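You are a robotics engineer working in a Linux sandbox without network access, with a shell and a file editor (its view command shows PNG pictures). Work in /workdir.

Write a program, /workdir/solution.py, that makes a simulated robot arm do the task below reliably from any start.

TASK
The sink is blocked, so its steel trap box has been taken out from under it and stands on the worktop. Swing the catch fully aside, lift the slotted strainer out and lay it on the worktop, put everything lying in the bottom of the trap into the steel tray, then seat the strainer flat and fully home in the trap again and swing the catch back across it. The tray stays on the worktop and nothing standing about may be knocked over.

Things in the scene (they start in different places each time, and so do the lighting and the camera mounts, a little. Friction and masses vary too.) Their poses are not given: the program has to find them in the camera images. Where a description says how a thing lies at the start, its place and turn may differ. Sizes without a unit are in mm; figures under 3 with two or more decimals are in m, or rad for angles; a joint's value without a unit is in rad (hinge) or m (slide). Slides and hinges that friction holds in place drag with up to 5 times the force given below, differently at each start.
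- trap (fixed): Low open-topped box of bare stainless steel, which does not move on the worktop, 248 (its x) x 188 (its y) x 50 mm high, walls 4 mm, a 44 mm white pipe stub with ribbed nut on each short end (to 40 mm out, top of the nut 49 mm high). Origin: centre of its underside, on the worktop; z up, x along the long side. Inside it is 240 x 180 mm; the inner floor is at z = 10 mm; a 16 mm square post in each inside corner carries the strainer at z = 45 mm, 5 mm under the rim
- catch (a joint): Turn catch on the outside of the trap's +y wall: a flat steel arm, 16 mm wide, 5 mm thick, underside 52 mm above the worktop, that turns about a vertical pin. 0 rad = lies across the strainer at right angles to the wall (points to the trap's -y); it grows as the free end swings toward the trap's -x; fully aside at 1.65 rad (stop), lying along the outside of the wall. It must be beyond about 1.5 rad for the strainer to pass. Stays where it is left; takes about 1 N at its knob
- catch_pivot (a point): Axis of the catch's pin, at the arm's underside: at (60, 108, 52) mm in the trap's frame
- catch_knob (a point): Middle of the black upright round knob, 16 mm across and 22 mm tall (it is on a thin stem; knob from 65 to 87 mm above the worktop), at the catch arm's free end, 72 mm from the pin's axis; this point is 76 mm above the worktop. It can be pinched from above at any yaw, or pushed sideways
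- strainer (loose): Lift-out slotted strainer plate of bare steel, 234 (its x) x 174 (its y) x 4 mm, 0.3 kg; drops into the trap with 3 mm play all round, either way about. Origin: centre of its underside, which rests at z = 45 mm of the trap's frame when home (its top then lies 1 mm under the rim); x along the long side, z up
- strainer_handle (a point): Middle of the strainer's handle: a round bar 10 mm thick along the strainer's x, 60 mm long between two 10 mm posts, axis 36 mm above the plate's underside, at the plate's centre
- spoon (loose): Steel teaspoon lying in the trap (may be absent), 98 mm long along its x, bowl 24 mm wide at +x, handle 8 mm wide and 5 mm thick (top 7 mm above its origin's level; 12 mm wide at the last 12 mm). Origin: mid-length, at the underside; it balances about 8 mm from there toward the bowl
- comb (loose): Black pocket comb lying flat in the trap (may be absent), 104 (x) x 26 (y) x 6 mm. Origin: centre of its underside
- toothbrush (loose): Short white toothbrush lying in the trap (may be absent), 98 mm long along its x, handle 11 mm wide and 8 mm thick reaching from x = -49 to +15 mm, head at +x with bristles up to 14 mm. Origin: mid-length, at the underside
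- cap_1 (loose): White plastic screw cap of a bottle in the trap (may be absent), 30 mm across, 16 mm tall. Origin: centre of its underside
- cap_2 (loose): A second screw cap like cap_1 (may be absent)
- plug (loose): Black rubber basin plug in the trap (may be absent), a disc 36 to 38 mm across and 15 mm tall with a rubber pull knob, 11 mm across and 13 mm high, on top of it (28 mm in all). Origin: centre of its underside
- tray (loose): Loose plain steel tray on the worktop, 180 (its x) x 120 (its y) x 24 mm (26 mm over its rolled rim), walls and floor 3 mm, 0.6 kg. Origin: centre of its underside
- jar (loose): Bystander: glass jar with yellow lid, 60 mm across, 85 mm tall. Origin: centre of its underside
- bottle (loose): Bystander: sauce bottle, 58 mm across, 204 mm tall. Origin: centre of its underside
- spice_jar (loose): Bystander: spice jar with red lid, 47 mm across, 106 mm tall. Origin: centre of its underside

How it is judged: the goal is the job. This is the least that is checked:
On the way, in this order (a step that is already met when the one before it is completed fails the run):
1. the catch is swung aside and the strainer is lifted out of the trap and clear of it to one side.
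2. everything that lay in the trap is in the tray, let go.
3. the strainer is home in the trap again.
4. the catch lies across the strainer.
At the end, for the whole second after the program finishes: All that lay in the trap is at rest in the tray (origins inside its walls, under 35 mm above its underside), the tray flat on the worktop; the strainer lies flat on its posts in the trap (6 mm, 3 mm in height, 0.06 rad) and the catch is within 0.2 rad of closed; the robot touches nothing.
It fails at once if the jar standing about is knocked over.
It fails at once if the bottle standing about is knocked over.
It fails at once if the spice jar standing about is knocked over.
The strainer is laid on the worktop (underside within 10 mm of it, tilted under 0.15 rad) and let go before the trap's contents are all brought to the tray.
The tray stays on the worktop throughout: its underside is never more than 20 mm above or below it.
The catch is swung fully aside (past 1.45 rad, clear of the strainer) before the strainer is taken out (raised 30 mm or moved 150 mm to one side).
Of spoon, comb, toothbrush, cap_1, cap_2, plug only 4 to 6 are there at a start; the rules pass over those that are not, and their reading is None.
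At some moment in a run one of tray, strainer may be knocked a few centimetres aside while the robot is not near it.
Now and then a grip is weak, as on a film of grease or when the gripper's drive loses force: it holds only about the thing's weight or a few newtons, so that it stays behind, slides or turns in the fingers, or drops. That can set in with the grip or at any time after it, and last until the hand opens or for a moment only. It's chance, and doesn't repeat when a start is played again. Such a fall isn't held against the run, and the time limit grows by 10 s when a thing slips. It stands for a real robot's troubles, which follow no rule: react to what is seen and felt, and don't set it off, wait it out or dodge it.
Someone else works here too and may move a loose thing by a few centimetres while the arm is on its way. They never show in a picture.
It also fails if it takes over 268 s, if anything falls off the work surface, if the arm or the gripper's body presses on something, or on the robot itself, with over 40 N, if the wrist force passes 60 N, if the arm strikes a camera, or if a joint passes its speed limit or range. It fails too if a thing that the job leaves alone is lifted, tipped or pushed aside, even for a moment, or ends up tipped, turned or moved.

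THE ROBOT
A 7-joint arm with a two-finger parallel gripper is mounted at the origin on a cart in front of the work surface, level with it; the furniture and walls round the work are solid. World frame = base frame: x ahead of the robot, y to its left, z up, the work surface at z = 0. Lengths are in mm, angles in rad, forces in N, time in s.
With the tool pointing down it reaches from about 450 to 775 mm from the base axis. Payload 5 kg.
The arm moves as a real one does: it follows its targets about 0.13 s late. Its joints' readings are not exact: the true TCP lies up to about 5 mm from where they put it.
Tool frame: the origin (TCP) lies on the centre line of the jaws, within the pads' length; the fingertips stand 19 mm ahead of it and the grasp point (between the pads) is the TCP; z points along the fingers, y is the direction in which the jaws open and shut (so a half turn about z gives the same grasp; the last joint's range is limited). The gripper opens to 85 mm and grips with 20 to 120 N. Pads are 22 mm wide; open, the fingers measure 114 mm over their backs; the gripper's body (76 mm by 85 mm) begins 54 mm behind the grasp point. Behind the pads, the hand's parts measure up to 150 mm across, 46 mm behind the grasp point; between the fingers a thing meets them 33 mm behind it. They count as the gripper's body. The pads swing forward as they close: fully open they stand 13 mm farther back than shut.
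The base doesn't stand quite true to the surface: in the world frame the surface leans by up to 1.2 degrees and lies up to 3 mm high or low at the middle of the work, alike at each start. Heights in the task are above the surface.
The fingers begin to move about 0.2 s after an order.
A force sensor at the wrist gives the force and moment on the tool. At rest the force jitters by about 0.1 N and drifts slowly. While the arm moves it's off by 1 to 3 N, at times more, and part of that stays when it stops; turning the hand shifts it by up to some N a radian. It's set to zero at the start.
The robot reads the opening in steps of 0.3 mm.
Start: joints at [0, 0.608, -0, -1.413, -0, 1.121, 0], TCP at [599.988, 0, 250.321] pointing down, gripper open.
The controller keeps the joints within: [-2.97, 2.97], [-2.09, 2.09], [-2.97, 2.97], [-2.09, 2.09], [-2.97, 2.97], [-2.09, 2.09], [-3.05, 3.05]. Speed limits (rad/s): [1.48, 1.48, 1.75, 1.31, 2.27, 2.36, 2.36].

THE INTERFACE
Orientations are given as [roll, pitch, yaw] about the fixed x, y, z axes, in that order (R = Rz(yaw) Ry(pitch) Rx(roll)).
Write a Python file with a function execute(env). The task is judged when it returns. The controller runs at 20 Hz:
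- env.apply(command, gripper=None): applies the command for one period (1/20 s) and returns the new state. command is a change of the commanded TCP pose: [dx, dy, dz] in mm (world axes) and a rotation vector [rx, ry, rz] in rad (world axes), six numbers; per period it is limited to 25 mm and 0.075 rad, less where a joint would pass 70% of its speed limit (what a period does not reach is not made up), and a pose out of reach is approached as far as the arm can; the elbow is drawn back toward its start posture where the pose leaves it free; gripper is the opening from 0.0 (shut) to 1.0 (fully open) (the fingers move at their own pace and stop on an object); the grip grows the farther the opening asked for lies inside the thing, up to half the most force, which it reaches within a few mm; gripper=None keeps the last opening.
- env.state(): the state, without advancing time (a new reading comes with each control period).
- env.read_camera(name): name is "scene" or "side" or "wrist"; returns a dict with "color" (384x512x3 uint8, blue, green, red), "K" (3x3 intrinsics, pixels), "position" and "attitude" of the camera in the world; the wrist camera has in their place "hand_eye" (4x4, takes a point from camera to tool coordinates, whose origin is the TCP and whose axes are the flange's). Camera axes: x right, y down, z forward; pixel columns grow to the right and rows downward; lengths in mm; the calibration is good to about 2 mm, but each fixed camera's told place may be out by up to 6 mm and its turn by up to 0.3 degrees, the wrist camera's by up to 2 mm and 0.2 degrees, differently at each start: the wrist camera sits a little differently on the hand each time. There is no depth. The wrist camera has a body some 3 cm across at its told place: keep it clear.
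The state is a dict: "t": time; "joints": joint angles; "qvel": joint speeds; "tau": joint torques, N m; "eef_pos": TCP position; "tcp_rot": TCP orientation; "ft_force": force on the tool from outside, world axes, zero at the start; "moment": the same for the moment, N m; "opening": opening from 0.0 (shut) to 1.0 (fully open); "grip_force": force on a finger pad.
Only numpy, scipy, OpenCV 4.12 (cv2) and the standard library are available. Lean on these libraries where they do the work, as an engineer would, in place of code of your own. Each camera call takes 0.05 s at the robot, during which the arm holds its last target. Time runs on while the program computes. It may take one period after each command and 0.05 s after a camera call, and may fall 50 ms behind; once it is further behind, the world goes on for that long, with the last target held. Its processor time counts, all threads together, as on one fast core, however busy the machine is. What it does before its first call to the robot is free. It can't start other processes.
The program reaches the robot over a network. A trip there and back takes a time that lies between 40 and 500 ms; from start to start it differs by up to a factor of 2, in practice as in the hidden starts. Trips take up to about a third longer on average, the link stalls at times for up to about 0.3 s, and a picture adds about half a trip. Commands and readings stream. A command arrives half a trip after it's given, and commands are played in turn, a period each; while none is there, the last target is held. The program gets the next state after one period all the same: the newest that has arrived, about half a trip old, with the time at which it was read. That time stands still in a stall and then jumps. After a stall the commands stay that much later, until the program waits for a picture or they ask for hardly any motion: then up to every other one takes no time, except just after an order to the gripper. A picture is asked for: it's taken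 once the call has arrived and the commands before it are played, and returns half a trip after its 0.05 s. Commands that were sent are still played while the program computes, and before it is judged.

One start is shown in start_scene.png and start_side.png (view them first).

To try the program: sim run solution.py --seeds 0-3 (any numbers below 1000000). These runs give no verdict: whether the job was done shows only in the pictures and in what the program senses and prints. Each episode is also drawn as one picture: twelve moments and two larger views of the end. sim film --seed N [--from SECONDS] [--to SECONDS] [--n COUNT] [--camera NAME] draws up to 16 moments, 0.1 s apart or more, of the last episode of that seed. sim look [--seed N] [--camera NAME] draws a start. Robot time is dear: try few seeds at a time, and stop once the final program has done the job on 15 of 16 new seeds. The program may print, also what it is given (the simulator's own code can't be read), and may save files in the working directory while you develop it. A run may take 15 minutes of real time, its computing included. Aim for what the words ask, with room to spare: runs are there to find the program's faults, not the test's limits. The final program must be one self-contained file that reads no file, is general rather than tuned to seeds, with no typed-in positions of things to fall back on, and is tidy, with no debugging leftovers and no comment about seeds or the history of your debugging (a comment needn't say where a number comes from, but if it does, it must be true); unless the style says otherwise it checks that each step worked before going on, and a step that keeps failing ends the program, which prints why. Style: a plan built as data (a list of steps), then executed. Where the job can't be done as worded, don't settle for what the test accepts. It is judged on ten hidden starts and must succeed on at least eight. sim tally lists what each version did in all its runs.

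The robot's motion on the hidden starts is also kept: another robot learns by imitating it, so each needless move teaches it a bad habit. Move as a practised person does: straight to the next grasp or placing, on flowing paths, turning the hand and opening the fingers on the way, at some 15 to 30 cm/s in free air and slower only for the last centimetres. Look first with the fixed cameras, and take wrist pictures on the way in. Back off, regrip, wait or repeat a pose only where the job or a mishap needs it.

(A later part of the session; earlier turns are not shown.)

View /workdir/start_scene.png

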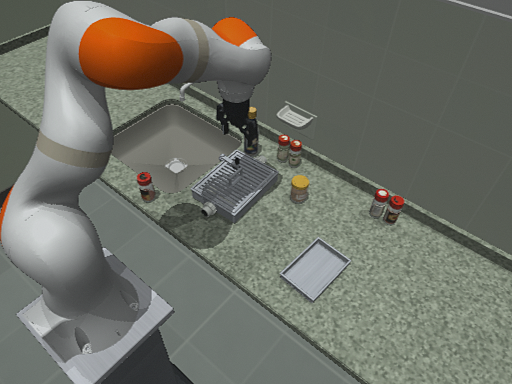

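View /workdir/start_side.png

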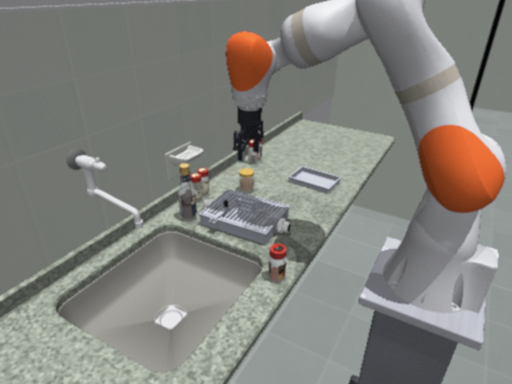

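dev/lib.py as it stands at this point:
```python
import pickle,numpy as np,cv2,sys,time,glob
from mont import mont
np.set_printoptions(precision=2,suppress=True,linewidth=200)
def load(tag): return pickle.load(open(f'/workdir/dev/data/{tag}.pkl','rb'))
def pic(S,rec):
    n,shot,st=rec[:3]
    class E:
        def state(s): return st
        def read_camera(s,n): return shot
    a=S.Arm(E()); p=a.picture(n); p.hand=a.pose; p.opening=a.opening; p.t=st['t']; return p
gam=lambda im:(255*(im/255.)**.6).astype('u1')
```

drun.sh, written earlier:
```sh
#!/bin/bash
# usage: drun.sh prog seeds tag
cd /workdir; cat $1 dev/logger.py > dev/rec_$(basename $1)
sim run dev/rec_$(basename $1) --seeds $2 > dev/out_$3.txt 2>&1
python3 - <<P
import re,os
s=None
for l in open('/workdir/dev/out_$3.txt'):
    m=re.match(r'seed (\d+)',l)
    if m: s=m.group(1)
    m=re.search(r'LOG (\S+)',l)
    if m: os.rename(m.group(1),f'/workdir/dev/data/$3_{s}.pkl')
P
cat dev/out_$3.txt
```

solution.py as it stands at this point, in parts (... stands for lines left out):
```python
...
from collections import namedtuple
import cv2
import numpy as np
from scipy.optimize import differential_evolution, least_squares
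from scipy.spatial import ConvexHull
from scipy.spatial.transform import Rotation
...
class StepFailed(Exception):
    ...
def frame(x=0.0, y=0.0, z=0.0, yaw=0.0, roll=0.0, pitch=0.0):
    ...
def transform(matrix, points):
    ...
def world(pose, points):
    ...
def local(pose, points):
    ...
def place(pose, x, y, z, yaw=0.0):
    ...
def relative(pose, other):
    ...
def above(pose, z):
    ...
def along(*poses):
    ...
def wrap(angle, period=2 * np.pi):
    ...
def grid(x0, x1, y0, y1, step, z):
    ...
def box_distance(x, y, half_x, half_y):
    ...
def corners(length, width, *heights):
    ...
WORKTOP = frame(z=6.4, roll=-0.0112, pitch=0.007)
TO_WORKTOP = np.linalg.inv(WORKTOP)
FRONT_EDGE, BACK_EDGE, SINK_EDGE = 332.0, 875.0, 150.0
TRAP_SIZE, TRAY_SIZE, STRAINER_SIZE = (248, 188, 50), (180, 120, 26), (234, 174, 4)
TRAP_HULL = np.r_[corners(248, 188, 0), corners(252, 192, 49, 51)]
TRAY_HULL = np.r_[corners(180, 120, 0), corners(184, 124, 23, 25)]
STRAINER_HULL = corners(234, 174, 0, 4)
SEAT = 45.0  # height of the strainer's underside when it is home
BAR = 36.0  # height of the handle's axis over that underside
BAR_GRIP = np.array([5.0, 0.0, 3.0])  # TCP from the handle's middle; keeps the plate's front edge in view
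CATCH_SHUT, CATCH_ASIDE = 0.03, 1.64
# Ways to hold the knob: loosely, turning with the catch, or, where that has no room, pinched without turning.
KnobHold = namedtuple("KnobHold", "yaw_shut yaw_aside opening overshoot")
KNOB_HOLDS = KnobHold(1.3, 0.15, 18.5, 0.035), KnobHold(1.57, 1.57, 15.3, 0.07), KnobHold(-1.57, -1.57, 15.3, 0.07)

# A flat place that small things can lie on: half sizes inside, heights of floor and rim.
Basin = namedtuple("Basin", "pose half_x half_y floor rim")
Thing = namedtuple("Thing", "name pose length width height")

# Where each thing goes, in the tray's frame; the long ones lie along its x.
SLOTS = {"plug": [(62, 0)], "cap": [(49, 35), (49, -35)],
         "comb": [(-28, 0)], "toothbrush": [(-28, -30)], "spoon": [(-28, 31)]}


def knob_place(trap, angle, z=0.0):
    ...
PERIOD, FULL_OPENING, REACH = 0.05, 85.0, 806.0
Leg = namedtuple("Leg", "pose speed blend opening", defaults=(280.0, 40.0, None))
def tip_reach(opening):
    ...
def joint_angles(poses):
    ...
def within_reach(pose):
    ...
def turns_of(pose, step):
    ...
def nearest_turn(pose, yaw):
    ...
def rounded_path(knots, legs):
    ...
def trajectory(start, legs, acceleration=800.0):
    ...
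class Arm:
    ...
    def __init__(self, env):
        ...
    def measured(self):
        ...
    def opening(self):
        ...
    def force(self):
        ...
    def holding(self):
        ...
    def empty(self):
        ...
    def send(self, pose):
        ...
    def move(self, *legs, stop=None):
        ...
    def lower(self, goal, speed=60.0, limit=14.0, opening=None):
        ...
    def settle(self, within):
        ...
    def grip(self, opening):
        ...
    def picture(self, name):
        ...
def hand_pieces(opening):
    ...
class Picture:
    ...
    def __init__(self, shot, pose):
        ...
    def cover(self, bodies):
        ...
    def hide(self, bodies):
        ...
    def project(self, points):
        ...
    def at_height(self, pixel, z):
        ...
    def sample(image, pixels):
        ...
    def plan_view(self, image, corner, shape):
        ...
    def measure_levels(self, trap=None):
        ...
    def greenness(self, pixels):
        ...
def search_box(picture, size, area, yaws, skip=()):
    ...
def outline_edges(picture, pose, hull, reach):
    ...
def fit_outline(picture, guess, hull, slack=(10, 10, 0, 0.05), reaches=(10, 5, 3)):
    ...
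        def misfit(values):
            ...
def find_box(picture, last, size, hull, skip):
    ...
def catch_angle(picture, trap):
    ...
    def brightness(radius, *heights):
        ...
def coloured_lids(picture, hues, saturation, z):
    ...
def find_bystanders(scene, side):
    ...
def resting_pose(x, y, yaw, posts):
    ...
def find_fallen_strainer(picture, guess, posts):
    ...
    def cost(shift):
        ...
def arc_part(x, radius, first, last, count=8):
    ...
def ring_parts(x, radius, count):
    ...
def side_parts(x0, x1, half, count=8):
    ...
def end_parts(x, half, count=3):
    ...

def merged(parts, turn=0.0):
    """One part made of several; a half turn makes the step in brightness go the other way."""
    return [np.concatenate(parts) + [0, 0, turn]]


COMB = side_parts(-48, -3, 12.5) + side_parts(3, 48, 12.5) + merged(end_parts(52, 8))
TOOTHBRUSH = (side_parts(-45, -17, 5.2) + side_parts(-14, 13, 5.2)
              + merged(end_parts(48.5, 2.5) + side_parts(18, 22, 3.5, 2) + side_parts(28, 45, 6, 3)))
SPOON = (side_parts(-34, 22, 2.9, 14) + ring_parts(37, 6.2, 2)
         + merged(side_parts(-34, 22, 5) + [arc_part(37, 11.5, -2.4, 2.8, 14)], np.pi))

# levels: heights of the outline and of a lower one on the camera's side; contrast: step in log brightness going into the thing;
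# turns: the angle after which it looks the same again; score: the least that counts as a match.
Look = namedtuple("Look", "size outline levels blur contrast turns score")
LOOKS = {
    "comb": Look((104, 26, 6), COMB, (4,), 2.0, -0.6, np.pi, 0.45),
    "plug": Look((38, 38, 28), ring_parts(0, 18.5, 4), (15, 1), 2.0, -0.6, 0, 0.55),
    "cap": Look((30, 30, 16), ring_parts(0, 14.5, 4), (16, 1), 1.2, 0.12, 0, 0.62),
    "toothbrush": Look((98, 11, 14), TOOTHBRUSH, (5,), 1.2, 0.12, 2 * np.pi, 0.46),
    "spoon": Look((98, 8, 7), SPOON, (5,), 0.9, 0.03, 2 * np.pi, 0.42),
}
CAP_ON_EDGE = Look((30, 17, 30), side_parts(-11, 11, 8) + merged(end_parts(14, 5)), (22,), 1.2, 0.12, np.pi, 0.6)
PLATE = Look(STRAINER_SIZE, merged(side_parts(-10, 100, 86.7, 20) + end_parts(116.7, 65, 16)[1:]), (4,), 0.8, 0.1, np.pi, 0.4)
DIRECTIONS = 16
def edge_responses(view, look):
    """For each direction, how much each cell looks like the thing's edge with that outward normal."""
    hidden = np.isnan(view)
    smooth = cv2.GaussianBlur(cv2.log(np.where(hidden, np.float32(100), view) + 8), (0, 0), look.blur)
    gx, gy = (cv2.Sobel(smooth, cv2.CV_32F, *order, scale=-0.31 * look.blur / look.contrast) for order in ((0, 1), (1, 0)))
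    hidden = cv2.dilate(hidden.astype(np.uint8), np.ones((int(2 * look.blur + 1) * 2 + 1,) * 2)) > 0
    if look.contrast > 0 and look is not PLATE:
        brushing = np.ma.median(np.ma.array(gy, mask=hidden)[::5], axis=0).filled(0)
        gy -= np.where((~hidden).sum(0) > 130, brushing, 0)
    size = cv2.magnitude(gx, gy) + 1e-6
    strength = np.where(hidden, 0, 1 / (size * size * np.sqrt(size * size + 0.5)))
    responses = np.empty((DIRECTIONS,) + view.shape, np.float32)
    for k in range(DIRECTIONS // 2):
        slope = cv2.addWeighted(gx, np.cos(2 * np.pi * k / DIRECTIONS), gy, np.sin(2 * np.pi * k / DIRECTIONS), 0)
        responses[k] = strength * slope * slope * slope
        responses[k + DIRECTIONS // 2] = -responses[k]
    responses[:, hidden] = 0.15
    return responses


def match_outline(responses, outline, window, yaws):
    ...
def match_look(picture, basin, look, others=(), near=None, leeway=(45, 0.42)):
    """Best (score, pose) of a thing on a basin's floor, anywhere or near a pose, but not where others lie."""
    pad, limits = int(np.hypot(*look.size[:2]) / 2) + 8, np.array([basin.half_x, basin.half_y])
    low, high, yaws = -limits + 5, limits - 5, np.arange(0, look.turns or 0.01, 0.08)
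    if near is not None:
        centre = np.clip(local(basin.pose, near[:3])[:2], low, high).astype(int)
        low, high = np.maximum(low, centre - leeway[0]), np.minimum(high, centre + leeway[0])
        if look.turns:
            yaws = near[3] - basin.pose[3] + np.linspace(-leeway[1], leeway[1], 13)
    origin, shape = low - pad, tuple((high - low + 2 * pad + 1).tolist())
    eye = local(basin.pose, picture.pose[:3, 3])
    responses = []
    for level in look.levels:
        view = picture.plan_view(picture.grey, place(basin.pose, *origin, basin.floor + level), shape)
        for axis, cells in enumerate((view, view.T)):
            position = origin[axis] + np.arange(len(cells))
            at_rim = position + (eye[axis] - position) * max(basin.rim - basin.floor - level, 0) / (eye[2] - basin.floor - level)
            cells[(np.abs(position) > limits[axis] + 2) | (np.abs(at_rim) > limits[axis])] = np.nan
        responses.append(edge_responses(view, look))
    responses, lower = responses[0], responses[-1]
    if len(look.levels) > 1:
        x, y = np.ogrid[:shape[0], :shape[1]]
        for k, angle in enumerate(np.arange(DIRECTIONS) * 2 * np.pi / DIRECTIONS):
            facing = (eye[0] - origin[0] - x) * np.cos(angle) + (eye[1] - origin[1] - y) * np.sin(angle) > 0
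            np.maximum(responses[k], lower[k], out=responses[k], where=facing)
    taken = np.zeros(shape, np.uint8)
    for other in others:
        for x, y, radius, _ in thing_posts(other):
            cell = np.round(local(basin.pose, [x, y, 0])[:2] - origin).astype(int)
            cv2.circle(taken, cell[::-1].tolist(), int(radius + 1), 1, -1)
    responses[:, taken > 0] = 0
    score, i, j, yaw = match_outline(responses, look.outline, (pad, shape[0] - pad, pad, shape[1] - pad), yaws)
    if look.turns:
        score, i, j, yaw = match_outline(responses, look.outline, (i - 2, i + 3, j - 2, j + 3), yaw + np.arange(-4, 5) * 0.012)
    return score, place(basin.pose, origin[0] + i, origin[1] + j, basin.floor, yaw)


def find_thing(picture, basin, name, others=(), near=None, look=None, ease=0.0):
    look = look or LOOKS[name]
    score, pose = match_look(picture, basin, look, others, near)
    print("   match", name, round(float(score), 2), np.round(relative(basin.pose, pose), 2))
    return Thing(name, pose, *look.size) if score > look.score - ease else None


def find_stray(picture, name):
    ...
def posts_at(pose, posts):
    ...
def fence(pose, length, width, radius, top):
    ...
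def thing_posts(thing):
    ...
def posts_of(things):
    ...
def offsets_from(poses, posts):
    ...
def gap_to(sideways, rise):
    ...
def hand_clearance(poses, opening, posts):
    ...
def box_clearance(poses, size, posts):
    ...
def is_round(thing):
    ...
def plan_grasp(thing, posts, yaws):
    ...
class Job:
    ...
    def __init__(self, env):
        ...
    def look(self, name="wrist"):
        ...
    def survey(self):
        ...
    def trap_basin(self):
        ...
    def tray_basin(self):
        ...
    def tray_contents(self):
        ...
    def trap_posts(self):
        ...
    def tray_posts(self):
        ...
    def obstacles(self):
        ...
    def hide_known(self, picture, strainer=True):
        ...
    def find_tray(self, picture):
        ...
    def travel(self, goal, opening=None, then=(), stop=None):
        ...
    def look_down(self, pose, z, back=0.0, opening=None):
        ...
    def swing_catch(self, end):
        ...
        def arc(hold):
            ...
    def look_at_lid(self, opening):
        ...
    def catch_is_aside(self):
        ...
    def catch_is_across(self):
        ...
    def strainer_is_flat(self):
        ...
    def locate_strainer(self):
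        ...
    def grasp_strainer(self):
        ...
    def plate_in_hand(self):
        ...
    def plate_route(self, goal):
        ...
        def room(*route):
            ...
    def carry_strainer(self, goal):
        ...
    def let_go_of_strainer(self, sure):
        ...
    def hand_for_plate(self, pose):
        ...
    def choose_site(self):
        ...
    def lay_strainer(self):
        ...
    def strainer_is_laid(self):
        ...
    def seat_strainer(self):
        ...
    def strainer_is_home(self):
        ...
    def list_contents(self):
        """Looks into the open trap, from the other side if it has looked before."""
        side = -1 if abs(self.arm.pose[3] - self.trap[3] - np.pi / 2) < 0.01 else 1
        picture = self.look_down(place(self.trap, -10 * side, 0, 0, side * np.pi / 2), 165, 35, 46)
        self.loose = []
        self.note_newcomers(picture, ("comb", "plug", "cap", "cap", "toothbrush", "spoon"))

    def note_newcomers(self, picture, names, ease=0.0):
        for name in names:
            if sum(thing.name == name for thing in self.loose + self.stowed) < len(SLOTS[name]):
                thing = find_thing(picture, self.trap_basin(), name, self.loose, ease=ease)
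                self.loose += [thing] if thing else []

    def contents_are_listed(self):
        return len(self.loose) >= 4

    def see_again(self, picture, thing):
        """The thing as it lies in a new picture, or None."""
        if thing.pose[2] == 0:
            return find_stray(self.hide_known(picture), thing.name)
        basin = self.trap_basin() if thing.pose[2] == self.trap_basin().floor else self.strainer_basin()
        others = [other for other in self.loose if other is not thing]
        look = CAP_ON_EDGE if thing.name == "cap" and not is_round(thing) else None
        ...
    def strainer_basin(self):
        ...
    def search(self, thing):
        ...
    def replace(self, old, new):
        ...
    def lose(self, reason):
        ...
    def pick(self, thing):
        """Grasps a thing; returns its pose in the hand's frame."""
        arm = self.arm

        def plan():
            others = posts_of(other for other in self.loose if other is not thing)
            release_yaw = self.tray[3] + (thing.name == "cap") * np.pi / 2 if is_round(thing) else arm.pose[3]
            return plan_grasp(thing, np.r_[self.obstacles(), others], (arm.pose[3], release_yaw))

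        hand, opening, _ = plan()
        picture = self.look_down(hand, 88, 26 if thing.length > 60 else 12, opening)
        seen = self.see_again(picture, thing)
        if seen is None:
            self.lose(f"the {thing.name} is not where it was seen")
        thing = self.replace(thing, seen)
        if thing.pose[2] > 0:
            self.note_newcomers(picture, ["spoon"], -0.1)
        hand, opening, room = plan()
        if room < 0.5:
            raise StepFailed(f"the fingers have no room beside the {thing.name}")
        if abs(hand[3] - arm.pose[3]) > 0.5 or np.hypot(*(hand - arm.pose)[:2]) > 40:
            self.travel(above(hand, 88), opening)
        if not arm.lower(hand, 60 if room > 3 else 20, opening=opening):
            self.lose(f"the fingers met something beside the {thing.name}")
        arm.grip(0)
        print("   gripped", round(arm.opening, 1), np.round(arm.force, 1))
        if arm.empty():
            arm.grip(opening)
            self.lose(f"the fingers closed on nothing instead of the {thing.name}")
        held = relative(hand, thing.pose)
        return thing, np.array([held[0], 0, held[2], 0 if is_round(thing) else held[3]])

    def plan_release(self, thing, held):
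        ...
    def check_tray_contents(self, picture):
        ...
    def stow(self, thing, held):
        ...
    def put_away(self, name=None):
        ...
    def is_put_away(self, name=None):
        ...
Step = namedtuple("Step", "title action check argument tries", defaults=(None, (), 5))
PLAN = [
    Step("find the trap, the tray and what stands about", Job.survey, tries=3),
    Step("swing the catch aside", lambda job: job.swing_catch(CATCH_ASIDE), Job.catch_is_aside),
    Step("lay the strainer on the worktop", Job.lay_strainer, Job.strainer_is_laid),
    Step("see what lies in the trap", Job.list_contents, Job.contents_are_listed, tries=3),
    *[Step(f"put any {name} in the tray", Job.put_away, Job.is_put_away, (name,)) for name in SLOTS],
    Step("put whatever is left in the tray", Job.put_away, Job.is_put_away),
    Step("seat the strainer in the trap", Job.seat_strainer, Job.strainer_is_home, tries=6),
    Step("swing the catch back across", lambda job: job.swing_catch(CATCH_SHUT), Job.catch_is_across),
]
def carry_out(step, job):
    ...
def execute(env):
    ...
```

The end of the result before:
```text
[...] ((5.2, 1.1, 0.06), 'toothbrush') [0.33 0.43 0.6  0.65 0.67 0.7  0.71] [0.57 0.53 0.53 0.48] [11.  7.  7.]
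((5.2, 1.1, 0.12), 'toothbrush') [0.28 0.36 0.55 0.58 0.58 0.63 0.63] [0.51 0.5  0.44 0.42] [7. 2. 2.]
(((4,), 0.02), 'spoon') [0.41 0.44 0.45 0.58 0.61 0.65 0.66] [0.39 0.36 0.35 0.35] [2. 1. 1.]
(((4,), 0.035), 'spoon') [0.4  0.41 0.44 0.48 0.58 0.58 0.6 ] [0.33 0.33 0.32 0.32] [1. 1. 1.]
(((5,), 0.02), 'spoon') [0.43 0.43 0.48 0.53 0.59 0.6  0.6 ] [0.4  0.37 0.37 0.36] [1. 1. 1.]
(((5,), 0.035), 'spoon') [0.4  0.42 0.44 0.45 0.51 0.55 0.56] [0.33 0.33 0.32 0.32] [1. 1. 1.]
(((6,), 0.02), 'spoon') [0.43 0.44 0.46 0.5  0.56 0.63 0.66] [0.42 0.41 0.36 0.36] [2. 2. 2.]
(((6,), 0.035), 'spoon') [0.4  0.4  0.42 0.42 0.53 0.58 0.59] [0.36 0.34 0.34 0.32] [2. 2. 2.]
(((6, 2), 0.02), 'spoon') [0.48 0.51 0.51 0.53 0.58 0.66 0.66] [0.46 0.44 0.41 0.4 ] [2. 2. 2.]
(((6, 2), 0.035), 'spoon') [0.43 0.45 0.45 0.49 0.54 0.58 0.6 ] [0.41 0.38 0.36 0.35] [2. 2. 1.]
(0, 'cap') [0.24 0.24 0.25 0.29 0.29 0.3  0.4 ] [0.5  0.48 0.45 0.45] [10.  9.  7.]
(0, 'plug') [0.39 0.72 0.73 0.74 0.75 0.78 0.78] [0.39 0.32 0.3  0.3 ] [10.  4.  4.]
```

```bash
cd /workdir; python3 - <<'E'
s=open('solution.py').read()
old=s[s.index("            position = origin[axis]"):s.index("        responses.append(edge_responses")]
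s=s.replace(old,'''            ray, z = origin[axis] + np.arange(len(cells)) - eye[axis], basin.floor + level
            for height in (basin.floor, max(basin.rim, z)):
                cells[np.abs(eye[axis] + ray * (eye[2] - height) / (eye[2] - z)) > limits[axis] + 1] = np.nan
''')
s=s.replace("strength = np.where(hidden, 0, 1 / (size * size * np.sqrt(size * size + 0.5)))","noise = 0.5 + look.streaks * (gy / size) ** 2\n    strength = 1 / (size * size * np.sqrt(size * size + noise))")
s=s.replace('''Look = namedtuple("Look", "size outline levels blur contrast turns score")''','''Look = namedtuple("Look", "size outline levels blur contrast turns score streaks", defaults=(0.0,))''')
s=s.replace("responses[:, hidden] = 0.15","responses[:, hidden] = 0.1")
open('solution.py','w').write(s)
E
cd dev; python3 - <<'E'
s=open('t18.py').read()
a=s.index("for h in");b=s.index("C+=")
s=s[:a]+'''for h in(4.2,4.6):
  for bl in(.9,):
    for c in(.06,.12):
      for st in (0,3):
        o=S.side_parts(-45,-17,h)+S.side_parts(-14,13,h)+S.merged(S.end_parts(48,2.5)+S.side_parts(18,22,h-1.8,2)+S.side_parts(28,45,h+.8,3))
        C.append(((h,bl,c,st),'toothbrush',L['toothbrush']._replace(outline=o,blur=bl,contrast=c,levels=(6,),streaks=st)))
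o2=S.merged(S.side_parts(-34, 22, 2.9, 14))*2+S.ring_parts(37, 6.2, 2)+S.merged(S.side_parts(-34, 22, 5) + [S.arc_part(37, 11.5, -2.4, 2.8, 14)], np.pi)
o3=S.merged(S.side_parts(-34, 22, 2.9, 14))+S.merged(S.ring_parts(37, 6.2, 2))+S.merged(S.side_parts(-34, 22, 5) + [S.arc_part(37, 11.5, -2.4, 2.8, 14)], np.pi)
for k,o in enumerate((S.SPOON,o2,o3)):
 for lv in((3.5,),):
  for c in(.02,.03):
   for st in (0,6):
    C.append(((k,lv,c,st),'spoon',L['spoon']._replace(levels=lv,contrast=c,streaks=st,outline=o)))
'''+s[b:]
open('t18.py','w').write(s)
E
python3 t18.py
```

```text
((4.2, 0.9, 0.06, 0), 'toothbrush') [0.55 0.59 0.65 0.67 0.68 0.69 0.74] [0.53 0.5  0.49 0.49] [2. 2. 2.]
((4.2, 0.9, 0.06, 3), 'toothbrush') [0.53 0.57 0.63 0.66 0.66 0.67 0.73] [0.52 0.5  0.47 0.47] [2. 2. 2.]
((4.2, 0.9, 0.12, 0), 'toothbrush') [0.47 0.54 0.57 0.61 0.62 0.62 0.65] [0.47 0.46 0.41 0.41] [2. 2. 2.]
((4.2, 0.9, 0.12, 3), 'toothbrush') [0.44 0.5  0.54 0.57 0.59 0.6  0.6 ] [0.46 0.45 0.4  0.38] [2. 2. 1.]
((4.6, 0.9, 0.06, 0), 'toothbrush') [0.48 0.57 0.66 0.66 0.69 0.71 0.73] [0.52 0.52 0.43 0.41] [2. 2. 2.]
((4.6, 0.9, 0.06, 3), 'toothbrush') [0.48 0.54 0.62 0.65 0.68 0.68 0.72] [0.51 0.49 0.43 0.41] [2. 2. 2.]
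((4.6, 0.9, 0.12, 0), 'toothbrush') [0.44 0.48 0.57 0.62 0.62 0.63 0.65] [0.48 0.46 0.39 0.37] [2. 2. 2.]
((4.6, 0.9, 0.12, 3), 'toothbrush') [0.43 0.45 0.53 0.59 0.61 0.61 0.63] [0.48 0.43 0.36 0.36] [5. 2. 2.]
((0, (3.5,), 0.02, 0), 'spoon') [0.41 0.42 0.46 0.61 0.61 0.62 0.68] [0.38 0.37 0.34 0.33] [1. 1. 1.]
((0, (3.5,), 0.02, 6), 'spoon') [0.4  0.4  0.41 0.52 0.56 0.6  0.62] [0.28 0.27 0.27 0.26] [1. 1. 1.]
((0, (3.5,), 0.03, 0), 'spoon') [0.4  0.41 0.42 0.54 0.58 0.6  0.62] [0.33 0.33 0.31 0.31] [1. 1. 1.]
((0, (3.5,), 0.03, 6), 'spoon') [0.36 0.39 0.39 0.43 0.51 0.52 0.56] [0.27 0.26 0.26 0.26] [1. 1. 1.]
((1, (3.5,), 0.02, 0), 'spoon') [0.42 0.42 0.54 0.62 0.64 0.65 0.75] [0.4  0.37 0.34 0.33] [1. 1. 1.]
((1, (3.5,), 0.02, 6), 'spoon') [0.41 0.42 0.48 0.54 0.58 0.62 0.66] [0.32 0.3  0.3  0.29] [1. 1. 1.]
((1, (3.5,), 0.03, 0), 'spoon') [0.42 0.42 0.51 0.58 0.6  0.61 0.7 ] [0.35 0.33 0.32 0.31] [1. 1. 1.]
((1, (3.5,), 0.03, 6), 'spoon') [0.41 0.41 0.45 0.45 0.53 0.58 0.59] [0.32 0.3  0.3  0.28] [1. 1. 1.]
((2, (3.5,), 0.02, 0), 'spoon') [0.38 0.4  0.52 0.6  0.62 0.64 0.71] [0.4  0.39 0.34 0.33] [2. 1. 1.]
((2, (3.5,), 0.02, 6), 'spoon') [0.37 0.41 0.48 0.53 0.56 0.59 0.65] [0.3  0.29 0.26 0.26] [2. 1. 1.]
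((2, (3.5,), 0.03, 0), 'spoon') [0.39 0.41 0.51 0.56 0.58 0.6  0.69] [0.35 0.34 0.31 0.3 ] [2. 1. 1.]
((2, (3.5,), 0.03, 6), 'spoon') [0.37 0.42 0.44 0.46 0.52 0.56 0.57] [0.3  0.29 0.26 0.26] [2. 1. 1.]
(0, 'cap') [0.2  0.21 0.24 0.25 0.25 0.27 0.4 ] [0.46 0.43 0.43 0.42] [10.  9.  7.]
(0, 'plug') [0.36 0.7  0.72 0.73 0.75 0.78 0.78] [0.39 0.29 0.29 0.28] [10.  4.  4.]
```

```bash
cd /workdir; python3 - <<'E'
s=open('solution.py').read()
s=s.replace('''TOOTHBRUSH = (side_parts(-45, -17, 5.2) + side_parts(-14, 13, 5.2)
              + merged(end_parts(48.5, 2.5) + side_parts(18, 22, 3.5, 2) + side_parts(28, 45, 6, 3)))''','''TOOTHBRUSH = (side_parts(-45, -17, 4.3) + side_parts(-14, 13, 4.3)
              + merged(end_parts(48, 2.5) + side_parts(18, 22, 2.5, 2) + side_parts(28, 45, 5.1, 3)))''')
s=s.replace("TOOTHBRUSH, (5,), 1.2, 0.12, 2 * np.pi, 0.46)","TOOTHBRUSH, (6,), 0.9, 0.06, 2 * np.pi, 0.5, 3.0)").replace("SPOON, (5,), 0.9, 0.03, 2 * np.pi, 0.42)","SPOON, (3.5,), 0.9, 0.02, 2 * np.pi, 0.35, 6.0)")
s=s.replace("0, 0.62)","0, 0.58)")
s=s.replace('''Thing = namedtuple("Thing", "name pose length width height")''','''Thing = namedtuple("Thing", "name pose length width height certainty", defaults=(0.0,))''')
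s=s.replace("return Thing(name, pose, *look.size) if score","return Thing(name, pose, *look.size, score - look.score) if score")
a=s.index("    def note_newcomers");b=s.index("    def contents_are_listed")
s=s[:a]+'''    def note_newcomers(self, picture, names, ease=0.0):
        """Adds things of these names that are not known yet; of two that claim one place the surer goes first."""
        basin = self.trap_basin()
        wanted = [name for name in names if sum(t.name == name for t in self.loose + self.stowed) < len(SLOTS[name])]
        found = [find_thing(picture, basin, name, self.loose, ease=ease) for name in wanted]
        for thing in sorted(filter(None, found), key=lambda thing: -thing.certainty):
            if self.loose and box_clearance(thing.pose, (thing.length - 10, 1), posts_of(self.loose))[0] < 0:
                thing = find_thing(picture, basin, thing.name, self.loose, ease=ease)
            self.loose += [thing] if thing else []

'''+s[b:]
s=s.replace('''        self.note_newcomers(picture, ("comb", "plug", "cap", "cap", "toothbrush", "spoon"))
''','''        for names in (("comb", "plug", "cap"), ("cap", "toothbrush", "spoon")):
            self.note_newcomers(picture, names)
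''')
s=s.replace('["spoon"], -0.1)','["spoon"], -0.07)')
open('solution.py','w').write(s)
E
dev/drun.sh solution.py 7,22 a
```

```text
seed 7: ran (25.09 s, 0.63 s of it while the program computed)
  peaks (forces smoothed over 0.04 s; joint_speed as a share of its limit): {'wrist_N': 9.38, 'joint_speed': 0.51}
  printed:
    0.3 s, done: find the trap, the tray and what stands about
       catch 1.638
    5.3 s, done: swing the catch aside
       tray shift [-0.02 -0.11  0.   -0.  ]
       site [ 4.96000000e+02 -5.40000000e+02  0.00000000e+00 -1.05326707e-01] [ 50.23316032 173.72086664 385.70208905]
       in hand [-4.609e+00  1.182e+00 -2.616e+00  1.000e-03  4.000e-03  2.000e-03] 72
    10.8 s, done: lay the strainer on the worktop
       match comb 0.81 [ 72.  -31.   10.    1.8]
       match plug 0.92 [-1. 49. 10.  0.]
       match cap 0.84 [67. 50. 10.  0.]
       match cap 0.7 [-70.  51.  10.   0.]
       match toothbrush 0.32 [-51.    44.    10.     1.36]
       match spoon 0.79 [ -1.   -35.    10.     1.48]
    14.1 s, done: see what lies in the trap
       grasp [593.13  70.37  31.54   1.47] 54 11.8
       match plug 0.1 [ 37. -77.   4.   0.]
    15.5 s, put any plug in the tray: the plug is not where it was seen
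       match plug 0.92 [-1. 50. 10.  0.]
       grasp [593.24  71.37  31.54   1.47] 54 11.8
       match plug 0.1 [ 37. -79.   4.   0.]
    17.6 s, put any plug in the tray: the plug is not where it was seen
       match plug 0.92 [-1. 50. 10.  0.]
       grasp [593.24  71.37  31.54   1.47] 54 11.8
       match plug 0.1 [ 37. -79.   4.   0.]
    19.6 s, put any plug in the tray: the plug is not where it was seen
       match plug 0.92 [-1. 50. 10.  0.]
       grasp [593.24  71.37  31.54   1.47] 54 11.8
       match plug 0.1 [ 37. -79.   4.   0.]
    21.7 s, put any plug in the tray: the plug is not where it was seen
       match plug 0.92 [-1. 50. 10.  0.]
       grasp [593.24  71.37  31.54   1.47] 54 11.8
       match plug 0.1 [ 37. -79.   4.   0.]
    23.8 s, put any plug in the tray: the plug is not where it was seen
    Giving up: could not put any plug in the tray: the plug is not where it was seen
    LOG /workdir/dev/data/r_2984.pkl
seed 22: ran (65.73 s, 0.52 s of it while the program computed)
  peaks (forces smoothed over 0.04 s; joint_speed as a share of its limit): {'wrist_N': 20.61, 'joint_speed': 0.56}
  printed:
    0.3 s, done: find the trap, the tray and what stands about
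       catch 1.62
    6.0 s, done: swing the catch aside
       tray shift [0.09 0.05 0.   0.  ]
       site [ 4.88000000e+02 -1.96000000e+02  0.00000000e+00  6.64544553e-02] [72.05196611 50.76543493 32.26823799]
       in hand [-5.467e+00 -3.300e-02 -3.411e+00  1.000e-03  8.000e-03 -4.000e-03] 72
    10.2 s, done: lay the strainer on the worktop
       match comb 0.76 [ 65.   -31.    10.     1.53]
       match plug 0.94 [-69.  48.  10.   0.]
       match cap 0.85 [67. 52. 10.  0.]
       match cap 0.35 [  8. -22.  10.   0.]
       match toothbrush 0.58 [-70.   -31.    10.     1.56]
       match spoon 0.89 [ -2.   -36.    10.     1.56]
    12.0 s, done: see what lies in the trap
       grasp [458.67  65.4   31.54   1.64] 54 4.3
       match plug 0.93 [-69.  48.  10.   0.]
       grasp [458.67  65.4   31.54   1.64] 54 4.3
       gripped 32.8 [-4.1 -0.7 20.4]
       release [62.   0.   5.5  0. ] 12.5
       tray shift [ 4.7  -1.5   0.    0.01]
       release [62.   0.   5.5  0. ] 12.5
    18.2 s, done: put any plug in the tray
       grasp [594.1   78.42  32.36   1.38] 46 7.9
       match cap 0.86 [67. 51. 10.  0.]
       grasp [594.17  77.42  32.36   1.38] 46 7.9
       gripped 26.9 [-1.5 -0.3 10.7]
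       release [49.  35.   5.5  0. ] 4.5
       tray shift [ 0.18  1.54  0.   -0.  ]
       release [49.  35.   5.5  0. ] 4.5
    25.9 s, done: put any cap in the tray
       grasp [597.62  -4.53  30.16   1.6 ] 42 5.1
       match comb 0.92 [ 66.   -31.    10.     1.56]
       grasp [598.61  -4.46  30.16   1.62] 42 5.1
       gripped 23.6 [-1.5 -0.7 10.2]
       release [-28.   0.   7.   0.] 25.2
       tray shift [-0.27 -1.93  0.   -0.  ]
       release [-28.   0.   7.   0.] 25.2
    33.3 s, done: put any comb in the tray
       grasp [462.91 -13.49  30.69   1.62] 27 4.5
       match toothbrush 0.66 [-69.  -31.   10.    1.5]
       grasp [463.91 -13.43  30.69   1.56] 27 4.6
       gripped 8.6 [-2.  -0.8 12.9]
       release [-28. -30.  11.   0.] 2.7
    37.3 s, put any toothbrush in the tray: the toothbrush slipped from the fingers
       match toothbrush 0.71 [-69.  -31.   10.    1.5]
       grasp [463.91 -13.43  30.69   1.56] 27 4.6
       match toothbrush 0.71 [-69.   -31.    10.     1.48]
       grasp [463.91 -13.43  30.69   1.55] 27 4.5
       gripped 8.6 [-2.3 -0.1 13. ]
       release [-28. -30.  11.   0.] 2.7
       tray shift [0.34 0.37 0.   0.  ]
       release [-28. -30.  11.   0.] 2.7
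    44.6 s, done: put any toothbrush in the tray
       grasp [531.1  -13.97  30.69   1.63] 24 33.4
       match spoon 0.89 [ -2.   -36.    10.     1.55]
       grasp [531.1  -13.97  30.69   1.62] 24 32.9
       gripped 5.3 [-1.1 -0.1  6.6]
       release [-28.  31.   7.   0.] 3.3
       tray shift [-0.62 -0.08  0.    0.  ]
       release [-28.  31.   7.   0.] 3.3
    51.9 s, done: put any spoon in the tray
    51.9 s, done: put whatever is left in the tray
       strainer [ 4.84973336e+02 -1.96776845e+02  0.00000000e+00  6.03582636e-02
      0.00000000e+00  0.00000000e+00] [ 4.87582461e+02 -1.94571558e+02  0.00000000e+00  6.37706555e-02]
       in hand [-5.158e+00  1.480e-01 -5.112e+00  4.000e-03 -2.000e-03 -3.000e-03] 52
       catch 1.612
       home 0.99 [ 0. -0. 45.  0.] -3.0
    59.5 s, done: seat the strainer in the trap
       catch 0.056
    64.4 s, done: swing the catch back across
    LOG /workdir/dev/data/r_2983.pkl
seed 7 drawn, picture: /workdir/pics/film_37_7.png
seed 22 drawn, picture: /workdir/pics/film_37_22.png
2 run
```

View /workdir/pics/film_37_22.png

```bash
cd /workdir/dev; cat > show.py <<'E'
from lib import *
r=load(sys.argv[1]);t0,t1=(float(sys.argv[2]),float(sys.argv[3])) if len(sys.argv)>3 else (0,999);ims=[]
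for n,sh,st,_ in r['pics']:
    if t0<=st['t']<=t1 and (n=='wrist' or len(sys.argv)>4):
        im=sh['color'].copy();cv2.putText(im,f"{st['t']:.1f}",(5,375),0,.8,(0,255,255),2);ims.append(im)
mont(ims,5 if len(ims)>12 else 4 if len(ims)>6 else 3,'o.png',.78 if len(ims)>12 else .97 if len(ims)>6 else 1.3)
E
python3 show.py a_22
```

View /workdir/dev/o.png

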